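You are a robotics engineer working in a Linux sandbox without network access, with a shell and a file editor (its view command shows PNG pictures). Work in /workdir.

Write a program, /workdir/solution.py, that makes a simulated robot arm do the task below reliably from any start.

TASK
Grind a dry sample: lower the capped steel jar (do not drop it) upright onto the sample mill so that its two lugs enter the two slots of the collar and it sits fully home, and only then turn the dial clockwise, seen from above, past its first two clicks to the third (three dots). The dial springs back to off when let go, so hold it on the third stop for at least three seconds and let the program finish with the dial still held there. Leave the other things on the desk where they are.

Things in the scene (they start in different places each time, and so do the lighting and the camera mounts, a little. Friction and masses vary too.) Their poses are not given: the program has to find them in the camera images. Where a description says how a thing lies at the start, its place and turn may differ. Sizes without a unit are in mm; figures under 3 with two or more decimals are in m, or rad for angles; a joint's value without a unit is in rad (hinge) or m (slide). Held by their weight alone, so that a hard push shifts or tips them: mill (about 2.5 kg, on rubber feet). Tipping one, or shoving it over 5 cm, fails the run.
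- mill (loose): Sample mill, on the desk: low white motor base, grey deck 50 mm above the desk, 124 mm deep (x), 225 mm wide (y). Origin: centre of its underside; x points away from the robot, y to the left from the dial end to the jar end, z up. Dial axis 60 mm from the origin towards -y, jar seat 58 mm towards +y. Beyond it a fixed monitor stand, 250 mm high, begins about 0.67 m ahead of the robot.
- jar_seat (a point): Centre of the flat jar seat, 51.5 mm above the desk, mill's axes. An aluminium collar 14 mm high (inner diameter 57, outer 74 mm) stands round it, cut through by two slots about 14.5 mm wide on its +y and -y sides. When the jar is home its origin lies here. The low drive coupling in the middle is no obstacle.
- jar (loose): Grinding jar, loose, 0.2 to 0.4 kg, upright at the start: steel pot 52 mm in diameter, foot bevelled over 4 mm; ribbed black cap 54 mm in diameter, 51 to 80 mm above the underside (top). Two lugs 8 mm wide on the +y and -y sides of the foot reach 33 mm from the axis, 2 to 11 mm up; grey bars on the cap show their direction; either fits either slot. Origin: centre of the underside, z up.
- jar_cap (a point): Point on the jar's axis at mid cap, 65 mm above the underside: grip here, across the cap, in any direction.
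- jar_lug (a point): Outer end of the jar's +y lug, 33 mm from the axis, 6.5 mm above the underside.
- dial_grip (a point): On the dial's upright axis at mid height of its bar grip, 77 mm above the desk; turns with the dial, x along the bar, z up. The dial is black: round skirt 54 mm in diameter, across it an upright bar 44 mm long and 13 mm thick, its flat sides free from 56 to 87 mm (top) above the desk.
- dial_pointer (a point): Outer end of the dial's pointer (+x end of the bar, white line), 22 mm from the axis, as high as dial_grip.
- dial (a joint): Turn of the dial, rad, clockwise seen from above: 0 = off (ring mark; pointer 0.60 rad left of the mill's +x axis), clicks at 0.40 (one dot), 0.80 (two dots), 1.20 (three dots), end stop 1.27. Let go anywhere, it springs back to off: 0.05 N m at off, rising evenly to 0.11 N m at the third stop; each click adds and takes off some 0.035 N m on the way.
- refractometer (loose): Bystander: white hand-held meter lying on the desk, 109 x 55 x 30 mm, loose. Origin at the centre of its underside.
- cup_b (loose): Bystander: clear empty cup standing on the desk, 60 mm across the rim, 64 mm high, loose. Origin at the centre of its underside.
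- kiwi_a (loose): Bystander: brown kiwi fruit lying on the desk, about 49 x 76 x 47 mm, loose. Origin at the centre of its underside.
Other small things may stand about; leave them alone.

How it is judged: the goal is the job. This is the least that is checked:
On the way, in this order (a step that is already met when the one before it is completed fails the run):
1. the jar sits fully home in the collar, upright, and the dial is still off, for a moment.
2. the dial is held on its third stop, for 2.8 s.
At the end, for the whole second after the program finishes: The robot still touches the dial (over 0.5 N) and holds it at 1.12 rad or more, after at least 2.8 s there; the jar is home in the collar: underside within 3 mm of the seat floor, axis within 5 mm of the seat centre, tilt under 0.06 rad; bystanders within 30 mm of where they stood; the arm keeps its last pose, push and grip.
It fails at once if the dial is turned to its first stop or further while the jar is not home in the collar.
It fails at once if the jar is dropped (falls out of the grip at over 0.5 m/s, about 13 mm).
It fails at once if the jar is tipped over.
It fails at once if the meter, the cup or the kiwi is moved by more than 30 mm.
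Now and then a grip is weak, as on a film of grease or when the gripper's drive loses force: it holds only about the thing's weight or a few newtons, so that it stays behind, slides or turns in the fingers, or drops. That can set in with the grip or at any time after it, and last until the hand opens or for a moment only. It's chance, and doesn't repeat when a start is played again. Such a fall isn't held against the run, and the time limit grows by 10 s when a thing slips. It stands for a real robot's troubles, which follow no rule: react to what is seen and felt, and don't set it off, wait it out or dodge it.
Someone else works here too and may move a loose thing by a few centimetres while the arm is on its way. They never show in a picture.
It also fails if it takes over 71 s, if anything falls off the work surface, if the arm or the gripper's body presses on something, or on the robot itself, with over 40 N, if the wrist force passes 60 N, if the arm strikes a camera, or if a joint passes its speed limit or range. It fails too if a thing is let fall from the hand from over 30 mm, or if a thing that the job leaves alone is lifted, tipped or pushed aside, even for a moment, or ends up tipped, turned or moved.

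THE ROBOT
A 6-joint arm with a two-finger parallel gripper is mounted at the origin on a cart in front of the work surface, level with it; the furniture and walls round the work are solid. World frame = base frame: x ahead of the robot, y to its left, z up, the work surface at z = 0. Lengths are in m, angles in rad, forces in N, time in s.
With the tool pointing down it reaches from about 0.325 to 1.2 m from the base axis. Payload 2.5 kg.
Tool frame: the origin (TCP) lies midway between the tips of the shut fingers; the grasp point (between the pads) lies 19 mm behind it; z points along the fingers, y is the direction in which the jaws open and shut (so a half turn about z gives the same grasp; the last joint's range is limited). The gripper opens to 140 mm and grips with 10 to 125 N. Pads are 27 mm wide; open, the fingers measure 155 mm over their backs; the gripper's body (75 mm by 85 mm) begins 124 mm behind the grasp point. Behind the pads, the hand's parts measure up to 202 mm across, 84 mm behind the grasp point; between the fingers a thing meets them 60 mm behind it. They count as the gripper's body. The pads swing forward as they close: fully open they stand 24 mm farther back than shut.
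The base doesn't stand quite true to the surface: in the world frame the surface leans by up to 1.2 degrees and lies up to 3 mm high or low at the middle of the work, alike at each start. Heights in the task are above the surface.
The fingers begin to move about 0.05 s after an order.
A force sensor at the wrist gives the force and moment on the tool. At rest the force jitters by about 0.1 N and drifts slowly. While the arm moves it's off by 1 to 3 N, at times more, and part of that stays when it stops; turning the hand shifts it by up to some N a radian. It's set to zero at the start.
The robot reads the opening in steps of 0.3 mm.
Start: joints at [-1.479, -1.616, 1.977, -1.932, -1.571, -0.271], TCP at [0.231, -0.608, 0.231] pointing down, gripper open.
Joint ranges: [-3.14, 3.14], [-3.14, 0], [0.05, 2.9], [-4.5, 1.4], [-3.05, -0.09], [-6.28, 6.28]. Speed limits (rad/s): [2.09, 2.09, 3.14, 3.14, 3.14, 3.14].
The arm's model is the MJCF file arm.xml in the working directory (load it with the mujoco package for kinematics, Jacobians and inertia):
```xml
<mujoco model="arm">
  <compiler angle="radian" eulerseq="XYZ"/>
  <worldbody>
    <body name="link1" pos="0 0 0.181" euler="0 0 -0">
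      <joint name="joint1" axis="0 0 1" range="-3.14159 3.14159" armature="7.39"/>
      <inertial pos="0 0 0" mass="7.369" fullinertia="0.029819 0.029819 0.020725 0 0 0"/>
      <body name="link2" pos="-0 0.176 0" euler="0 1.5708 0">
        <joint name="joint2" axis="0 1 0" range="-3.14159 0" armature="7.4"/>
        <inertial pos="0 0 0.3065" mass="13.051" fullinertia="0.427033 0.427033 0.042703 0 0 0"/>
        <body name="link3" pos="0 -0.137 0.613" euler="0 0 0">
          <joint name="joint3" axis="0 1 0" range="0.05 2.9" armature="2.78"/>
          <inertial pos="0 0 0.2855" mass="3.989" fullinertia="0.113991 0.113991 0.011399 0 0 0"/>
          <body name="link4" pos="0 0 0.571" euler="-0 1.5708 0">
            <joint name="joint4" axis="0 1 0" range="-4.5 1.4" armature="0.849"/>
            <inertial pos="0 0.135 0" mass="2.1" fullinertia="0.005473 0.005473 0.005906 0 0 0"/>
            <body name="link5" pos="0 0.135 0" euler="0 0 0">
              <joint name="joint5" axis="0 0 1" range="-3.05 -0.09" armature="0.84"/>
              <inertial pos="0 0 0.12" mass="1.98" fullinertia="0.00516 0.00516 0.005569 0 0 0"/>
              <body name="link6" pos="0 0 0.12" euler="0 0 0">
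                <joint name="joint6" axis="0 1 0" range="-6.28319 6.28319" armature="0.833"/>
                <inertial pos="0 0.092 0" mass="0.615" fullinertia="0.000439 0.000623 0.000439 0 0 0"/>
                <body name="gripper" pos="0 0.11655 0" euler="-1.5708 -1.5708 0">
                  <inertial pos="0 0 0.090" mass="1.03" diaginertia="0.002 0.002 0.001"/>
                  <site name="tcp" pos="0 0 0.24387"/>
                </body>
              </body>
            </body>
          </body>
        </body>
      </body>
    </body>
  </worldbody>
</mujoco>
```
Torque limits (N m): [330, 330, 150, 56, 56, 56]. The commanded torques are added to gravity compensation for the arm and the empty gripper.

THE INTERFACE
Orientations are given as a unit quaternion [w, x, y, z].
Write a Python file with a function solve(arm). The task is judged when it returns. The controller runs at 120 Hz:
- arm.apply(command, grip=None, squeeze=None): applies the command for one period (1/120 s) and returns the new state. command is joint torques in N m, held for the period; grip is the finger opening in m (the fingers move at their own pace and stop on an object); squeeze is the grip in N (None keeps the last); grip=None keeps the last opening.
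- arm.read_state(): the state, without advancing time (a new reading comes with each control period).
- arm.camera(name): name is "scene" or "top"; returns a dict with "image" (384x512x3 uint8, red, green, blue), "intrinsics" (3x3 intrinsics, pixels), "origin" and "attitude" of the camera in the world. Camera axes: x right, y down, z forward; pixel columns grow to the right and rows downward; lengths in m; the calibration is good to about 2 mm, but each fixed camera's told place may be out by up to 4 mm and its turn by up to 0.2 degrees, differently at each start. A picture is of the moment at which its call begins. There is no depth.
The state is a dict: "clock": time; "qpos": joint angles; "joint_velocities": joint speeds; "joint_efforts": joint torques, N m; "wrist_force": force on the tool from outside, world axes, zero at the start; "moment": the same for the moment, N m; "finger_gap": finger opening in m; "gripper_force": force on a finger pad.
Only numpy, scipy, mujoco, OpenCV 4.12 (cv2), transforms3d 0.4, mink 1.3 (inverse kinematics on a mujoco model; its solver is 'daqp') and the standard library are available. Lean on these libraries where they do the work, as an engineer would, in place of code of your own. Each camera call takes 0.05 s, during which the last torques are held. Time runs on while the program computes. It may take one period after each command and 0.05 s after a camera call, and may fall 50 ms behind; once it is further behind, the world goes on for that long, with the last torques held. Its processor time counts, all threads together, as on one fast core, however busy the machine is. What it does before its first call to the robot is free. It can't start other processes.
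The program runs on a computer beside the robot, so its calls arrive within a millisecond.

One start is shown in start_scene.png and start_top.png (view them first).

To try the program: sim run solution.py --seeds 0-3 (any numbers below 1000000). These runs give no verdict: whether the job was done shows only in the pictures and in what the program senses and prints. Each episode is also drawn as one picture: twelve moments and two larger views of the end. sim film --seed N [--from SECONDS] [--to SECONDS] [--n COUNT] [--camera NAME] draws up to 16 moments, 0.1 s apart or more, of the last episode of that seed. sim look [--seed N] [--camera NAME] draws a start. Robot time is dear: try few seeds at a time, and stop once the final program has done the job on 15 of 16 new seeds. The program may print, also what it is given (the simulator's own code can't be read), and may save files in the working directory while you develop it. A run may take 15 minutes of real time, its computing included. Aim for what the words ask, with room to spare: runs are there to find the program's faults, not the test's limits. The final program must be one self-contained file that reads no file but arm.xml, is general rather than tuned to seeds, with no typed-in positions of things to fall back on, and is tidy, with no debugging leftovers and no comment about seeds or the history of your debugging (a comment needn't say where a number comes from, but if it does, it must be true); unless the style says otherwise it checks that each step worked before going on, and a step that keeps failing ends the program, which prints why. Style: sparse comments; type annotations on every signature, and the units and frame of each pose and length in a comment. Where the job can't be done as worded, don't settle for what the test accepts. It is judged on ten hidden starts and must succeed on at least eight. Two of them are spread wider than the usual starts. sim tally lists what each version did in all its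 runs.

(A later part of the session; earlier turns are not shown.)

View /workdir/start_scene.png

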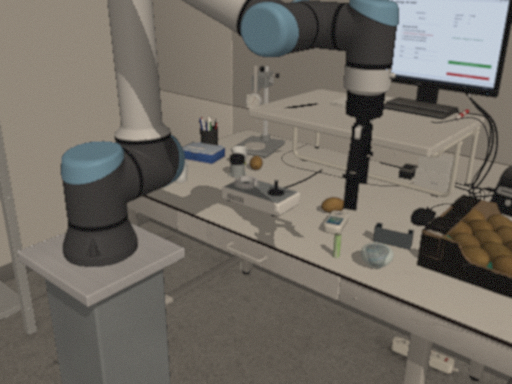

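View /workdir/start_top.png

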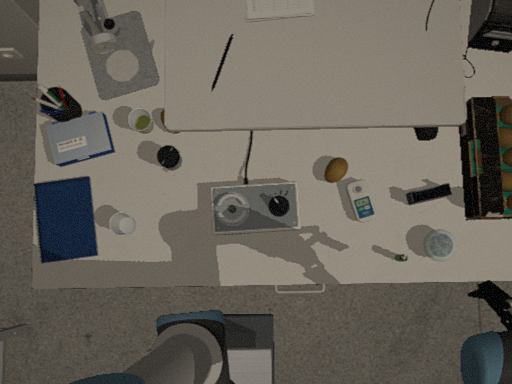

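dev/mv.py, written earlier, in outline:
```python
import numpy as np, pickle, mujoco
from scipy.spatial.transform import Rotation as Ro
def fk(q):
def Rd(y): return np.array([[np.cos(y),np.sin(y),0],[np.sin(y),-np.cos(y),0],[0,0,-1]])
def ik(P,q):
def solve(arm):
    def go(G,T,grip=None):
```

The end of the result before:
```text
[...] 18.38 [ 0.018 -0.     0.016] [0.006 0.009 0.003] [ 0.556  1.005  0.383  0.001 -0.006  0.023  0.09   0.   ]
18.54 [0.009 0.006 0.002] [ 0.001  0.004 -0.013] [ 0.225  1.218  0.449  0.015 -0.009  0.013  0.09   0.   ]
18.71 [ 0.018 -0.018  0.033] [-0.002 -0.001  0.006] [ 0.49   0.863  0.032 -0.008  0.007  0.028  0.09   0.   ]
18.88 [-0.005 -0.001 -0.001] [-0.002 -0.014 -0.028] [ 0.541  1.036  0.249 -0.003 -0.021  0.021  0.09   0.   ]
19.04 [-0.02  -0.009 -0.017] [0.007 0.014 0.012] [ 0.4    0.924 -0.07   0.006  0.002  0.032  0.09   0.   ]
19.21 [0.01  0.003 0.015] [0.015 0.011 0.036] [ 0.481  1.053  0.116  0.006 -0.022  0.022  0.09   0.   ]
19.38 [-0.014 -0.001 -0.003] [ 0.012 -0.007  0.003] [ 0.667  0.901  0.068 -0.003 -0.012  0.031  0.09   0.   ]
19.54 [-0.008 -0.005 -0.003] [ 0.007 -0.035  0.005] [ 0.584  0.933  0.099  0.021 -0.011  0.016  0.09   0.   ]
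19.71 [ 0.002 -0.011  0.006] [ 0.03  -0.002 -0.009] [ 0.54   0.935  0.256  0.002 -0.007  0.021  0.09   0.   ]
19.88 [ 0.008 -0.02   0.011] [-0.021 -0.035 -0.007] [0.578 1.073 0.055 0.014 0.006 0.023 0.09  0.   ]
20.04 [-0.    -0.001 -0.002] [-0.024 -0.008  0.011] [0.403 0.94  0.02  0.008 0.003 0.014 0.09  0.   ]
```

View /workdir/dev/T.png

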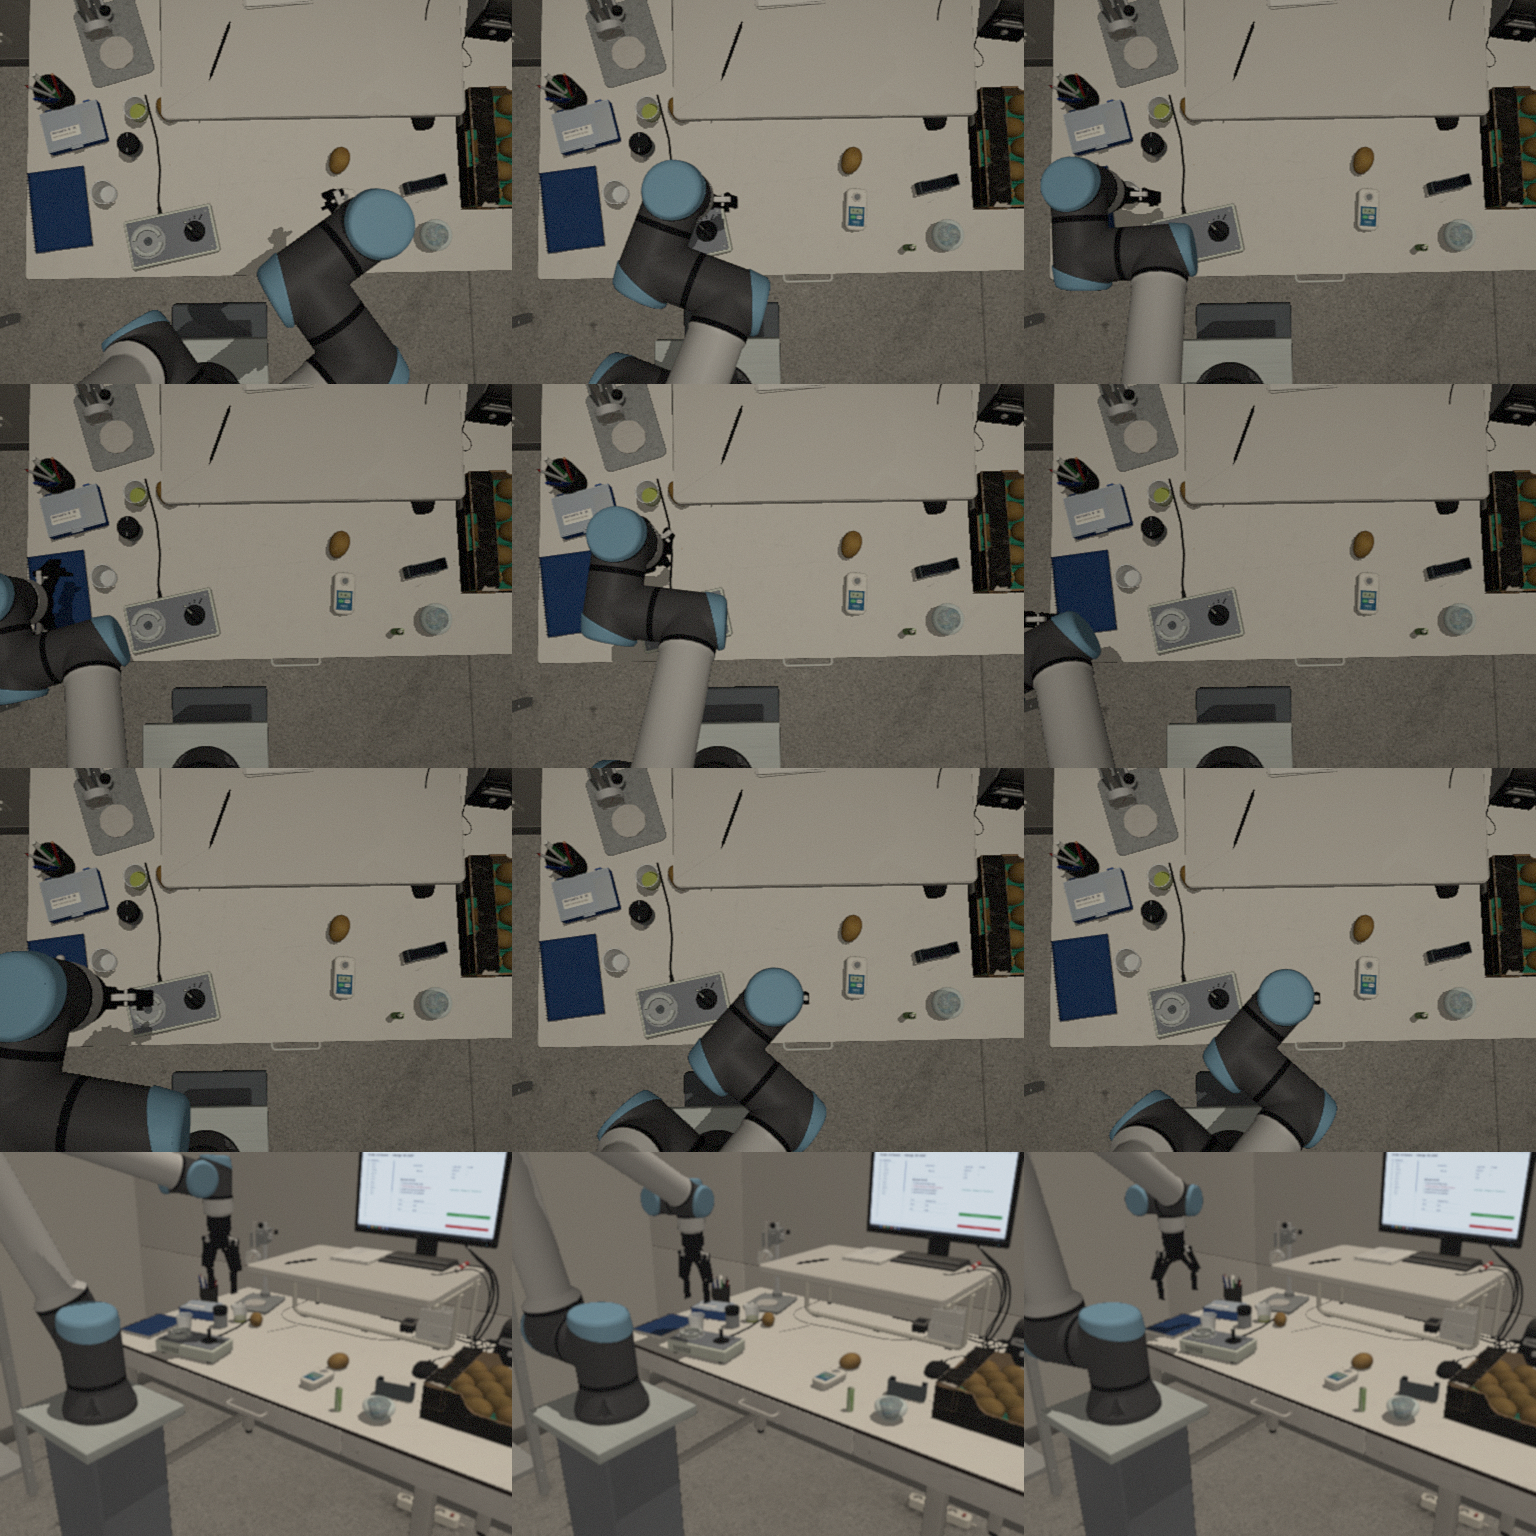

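```bash
cd /workdir; cat > dev/b.py <<'E'
import pickle,glob,numpy as np,cv2,mujoco,sys
sys.path.insert(0,'dev')
from mv import fk
from scipy.spatial.transform import Rotation as Ro
np.set_printoptions(precision=3,suppress=True,linewidth=200)
def proj(c,P):
    R=Ro.from_quat(np.roll(c['attitude'],-1)).as_matrix(); u=(P-c['origin'])@R@c['intrinsics'].T; return (u[...,:2]/u[...,2:]).astype(np.float32)
def rect(c,im,xy,yaw,z,hx,hy,res):
    X,Y=np.meshgrid(np.arange(hx,-hx-1e-9,-res),np.arange(hy,-hy-1e-9,-res),indexing='ij')
    P=np.stack([xy[0]+X*np.cos(yaw)-Y*np.sin(yaw),xy[1]+X*np.sin(yaw)+Y*np.cos(yaw),X*0+z],-1)
    return cv2.remap(im.astype(np.float32),proj(c,P),None,cv2.INTER_CUBIC),P
for f in sorted(glob.glob('dev/mv_*.pkl')):
    L,pics=pickle.load(open(f,'rb'))
    for i in (1,2,3,5,8,9):
        q,c,_=pics[i]; p=fk(q)[0]
        im,P=rect(c,c['image'],p,0,p[2]+.41,.08,.08,.0005)
        b=(im[...,2]-im[...,0]); k=b>.5*np.median(b[140:180,140:180])
        n,l=cv2.connectedComponents(k.astype(np.uint8)); k=l==l[160,160]
        print(f,i,(P[k].mean(0)-p)[:2]*1e3,np.sqrt(k.sum()/np.pi)*.5)
M=[];Js=[];W=[]
for i in range(12):
    d=pickle.load(open(f'dev/s{i}.pkl','rb')); c=d['top'][0]; a=np.mean([x['image'] for x in d['top']],0)
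    im,P=rect(c,a,(.5,.02),0,.056,.16,.3,.001); g=im.max(2)
    k=cv2.morphologyEx((g<.5*np.median(g)).astype(np.uint8),cv2.MORPH_CLOSE,np.ones((7,7)));k=cv2.morphologyEx(k,cv2.MORPH_OPEN,cv2.getStructuringElement(2,(35,35)))
    n,l=cv2.connectedComponents(k); B=sorted([P[l==j].mean(0) for j in range(1,n) if 2000<(l==j).sum()<3800],key=lambda p:p[1])
    D,J=B[0],B[1]; 
    r=cv2.GaussianBlur(g,(0,0),14)-cv2.GaussianBlur(g,(0,0),6); r[(abs(np.linalg.norm(P-D,axis=2)-.118)>.005)|(P[...,1]<D[1]+.1)]=-99
    S=P.reshape(-1,3)[r.argmax()]; yaw=np.arctan2(*(S-D)[1::-1])-np.pi/2
    J=c['origin']+(J-c['origin'])*(c['origin'][2]-.065)/(c['origin'][2]-.056)
    print(i,D,S,yaw,J)
    M.append(rect(c,a,D+(S-D)*60/118,yaw,.052,.08,.13,.0005)[0]); Js.append(rect(c,a,J,0,.08,.05,.05,.0004)[0])
    W.append(rect(c,a,(.53,.15),0,.064,.22,.22,.001)[0])
cv2.imwrite('dev/T.png',np.vstack([np.hstack(M[i*3:i*3+3]) for i in range(4)])[...,::-1]*1.3)
cv2.imwrite('dev/S.png',(np.vstack([np.hstack(Js[i*4:i*4+4]) for i in range(3)])[...,::-1].clip(0)/180)**.7*255)
cv2.imwrite('dev/z0.png',np.vstack([np.hstack(W[i*4:i*4+4]) for i in range(3)])[...,::-1]*1.3)
m=np.mean(M,0).mean(2)
print('x at y=0',[(80-i/2,int(m[i,260])) for i in range(20,64,2)],[(80-i/2,int(m[i,260])) for i in range(260,300,2)])
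print('y at x=-35',[(130-i/2,int(m[230,i])) for i in range(20,64,2)],[(130-i/2,int(m[230,i])) for i in range(460,500,2)])
print('seat',[(130-i/2-58,int(m[160,i])) for i in range(110,250,2)])
print('dial',[(130-i/2+60,int(m[160,i])) for i in range(310,450,2)])
E
python dev/b.py
```

View /workdir/dev/T.png

View /workdir/dev/S.png

View /workdir/dev/z0.png

```text
dev/mv_38470.pkl 1 [0.879 4.196] 44.17013549777722
dev/mv_38470.pkl 2 [-0.268  0.54 ] 44.29876350783472
dev/mv_38470.pkl 3 [ 0.859 -1.083] 44.55937042354773
dev/mv_38470.pkl 5 [-0.141 -0.097] 44.28978069044382
dev/mv_38470.pkl 8 [0.818 2.6  ] 44.66728519397614
dev/mv_38470.pkl 9 [0.793 2.584] 44.77582850298368
dev/mv_39775.pkl 1 [1.375 4.624] 44.37683729545817
dev/mv_39775.pkl 2 [-0.003 -1.261] 45.285660194046166
dev/mv_39775.pkl 3 [ 2.142 -4.395] 46.20244229713453
dev/mv_39775.pkl 5 [-12.411  12.333] 52.32839378287909
dev/mv_39775.pkl 8 [0.987 2.203] 45.101655486883345
dev/mv_39775.pkl 9 [1.051 2.15 ] 45.157199961522295
dev/mv_39997.pkl 1 [-3.198  7.847] 44.034807245633615
dev/mv_39997.pkl 2 [-5.271  0.73 ] 45.32693636650592
dev/mv_39997.pkl 3 [-4.585 -2.225] 45.764609400909315
dev/mv_39997.pkl 5 [-16.136  12.7  ] 51.74036838173097
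dev/mv_39997.pkl 8 [-3.966  5.053] 44.657485536167336
dev/mv_39997.pkl 9 [-4.041  5.146] 44.70290220401622
0 [ 0.499 -0.215  0.056] [ 0.524 -0.1    0.056] -0.2131567344337646 [0.57  0.116 0.065]
1 [0.424 0.022 0.056] [0.401 0.138 0.056] 0.19669744002814982 [0.637 0.18  0.065]
2 [ 0.508 -0.189  0.056] [ 0.529 -0.074  0.056] -0.18172483817933283 [0.494 0.099 0.065]
3 [ 0.53  -0.125  0.056] [ 0.526 -0.008  0.056] 0.03741100362915395 [0.619 0.159 0.065]
4 [ 0.47  -0.208  0.056] [ 0.492 -0.093  0.056] -0.18941689166729025 [0.598 0.187 0.065]
5 [ 0.436 -0.153  0.056] [ 0.447 -0.037  0.056] -0.09458811221877084 [0.51  0.136 0.065]
6 [ 0.582 -0.25   0.056] [ 0.588 -0.133  0.056] -0.048401685781158 [0.531 0.22  0.065]
7 [ 0.426 -0.133  0.056] [ 0.439 -0.016  0.056] -0.11355425401752228 [0.606 0.185 0.065]
8 [ 0.519 -0.104  0.056] [0.505 0.012 0.056] 0.12101222555699143 [0.387 0.177 0.065]
9 [ 0.557 -0.145  0.056] [ 0.544 -0.029  0.056] 0.1112146759731889 [0.514 0.122 0.065]
10 [ 0.474 -0.132  0.056] [ 0.492 -0.016  0.056] -0.15305075756874587 [0.547 0.155 0.065]
11 [ 0.541 -0.235  0.056] [ 0.565 -0.12   0.056] -0.20199715278340147 [0.443 0.159 0.065]
x at y=0 [(70.0, 138), (69.0, 139), (68.0, 139), (67.0, 139), (66.0, 140), (65.0, 139), (64.0, 138), (63.0, 135), (62.0, 128), (61.0, 121), (60.0, 119), (59.0, 124), (58.0, 132), (57.0, 135), (56.0, 129), (55.0, 117), (54.0, 105), (53.0, 98), (52.0, 96), (51.0, 97), (50.0, 98), (49.0, 98)] [(-50.0, 100), (-51.0, 99), (-52.0, 99), (-53.0, 99), (-54.0, 102), (-55.0, 113), (-56.0, 128), (-57.0, 139), (-58.0, 140), (-59.0, 132), (-60.0, 117), (-61.0, 99), (-62.0, 86), (-63.0, 85), (-64.0, 97), (-65.0, 112), (-66.0, 123), (-67.0, 129), (-68.0, 131), (-69.0, 130)]
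y at x=-35 [(120.0, 138), (119.0, 138), (118.0, 138), (117.0, 138), (116.0, 138), (115.0, 135), (114.0, 129), (113.0, 124), (112.0, 122), (111.0, 124), (110.0, 129), (109.0, 133), (108.0, 134), (107.0, 129), (106.0, 120), (105.0, 110), (104.0, 101), (103.0, 97), (102.0, 97), (101.0, 98), (100.0, 99), (99.0, 99)] [(-100.0, 100), (-101.0, 99), (-102.0, 97), (-103.0, 100), (-104.0, 107), (-105.0, 117), (-106.0, 126), (-107.0, 131), (-108.0, 129), (-109.0, 124), (-110.0, 116), (-111.0, 111), (-112.0, 109), (-113.0, 112), (-114.0, 118), (-115.0, 124), (-116.0, 128), (-117.0, 129), (-118.0, 130), (-119.0, 130)]
seat [(17.0, 129), (16.0, 130), (15.0, 129), (14.0, 125), (13.0, 117), (12.0, 105), (11.0, 90), (10.0, 75), (9.0, 63), (8.0, 57), (7.0, 53), (6.0, 53), (5.0, 54), (4.0, 57), (3.0, 60), (2.0, 62), (1.0, 63), (0.0, 63), (-1.0, 61), (-2.0, 59), (-3.0, 57), (-4.0, 56), (-5.0, 54), (-6.0, 52), (-7.0, 50), (-8.0, 56), (-9.0, 69), (-10.0, 87), (-11.0, 104), (-12.0, 117), (-13.0, 126), (-14.0, 130), (-15.0, 130), (-16.0, 130), (-17.0, 129), (-18.0, 129), (-19.0, 129), (-20.0, 129), (-21.0, 128), (-22.0, 128), (-23.0, 129), (-24.0, 129), (-25.0, 129), (-26.0, 129), (-27.0, 129), (-28.0, 129), (-29.0, 129), (-30.0, 129), (-31.0, 129), (-32.0, 129), (-33.0, 129), (-34.0, 129), (-35.0, 129), (-36.0, 129), (-37.0, 129), (-38.0, 129), (-39.0, 129), (-40.0, 128), (-41.0, 126), (-42.0, 121), (-43.0, 114), (-44.0, 107), (-45.0, 101), (-46.0, 98), (-47.0, 98), (-48.0, 98), (-49.0, 99), (-50.0, 100), (-51.0, 100), (-52.0, 100)]
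dial [(35.0, 100), (34.0, 100), (33.0, 101), (32.0, 102), (31.0, 103), (30.0, 102), (29.0, 95), (28.0, 84), (27.0, 67), (26.0, 48), (25.0, 33), (24.0, 25), (23.0, 26), (22.0, 29), (21.0, 31), (20.0, 34), (19.0, 35), (18.0, 34), (17.0, 33), (16.0, 33), (15.0, 34), (14.0, 34), (13.0, 33), (12.0, 32), (11.0, 31), (10.0, 29), (9.0, 25), (8.0, 20), (7.0, 17), (6.0, 16), (5.0, 17), (4.0, 19), (3.0, 22), (2.0, 26), (1.0, 30), (0.0, 32), (-1.0, 34), (-2.0, 34), (-3.0, 33), (-4.0, 31), (-5.0, 29), (-6.0, 27), (-7.0, 25), (-8.0, 24), (-9.0, 23), (-10.0, 23), (-11.0, 23), (-12.0, 25), (-13.0, 27), (-14.0, 30), (-15.0, 32), (-16.0, 32), (-17.0, 33), (-18.0, 33), (-19.0, 33), (-20.0, 31), (-21.0, 28), (-22.0, 25), (-23.0, 24), (-24.0, 29), (-25.0, 43), (-26.0, 63), (-27.0, 81), (-28.0, 94), (-29.0, 100), (-30.0, 103), (-31.0, 104), (-32.0, 102), (-33.0, 101), (-34.0, 101)]
[ WARN:0@1.316] global loadsave.cpp:1063 imwrite_ Unsupported depth image for selected encoder is fallbacked to CV_8U.
```

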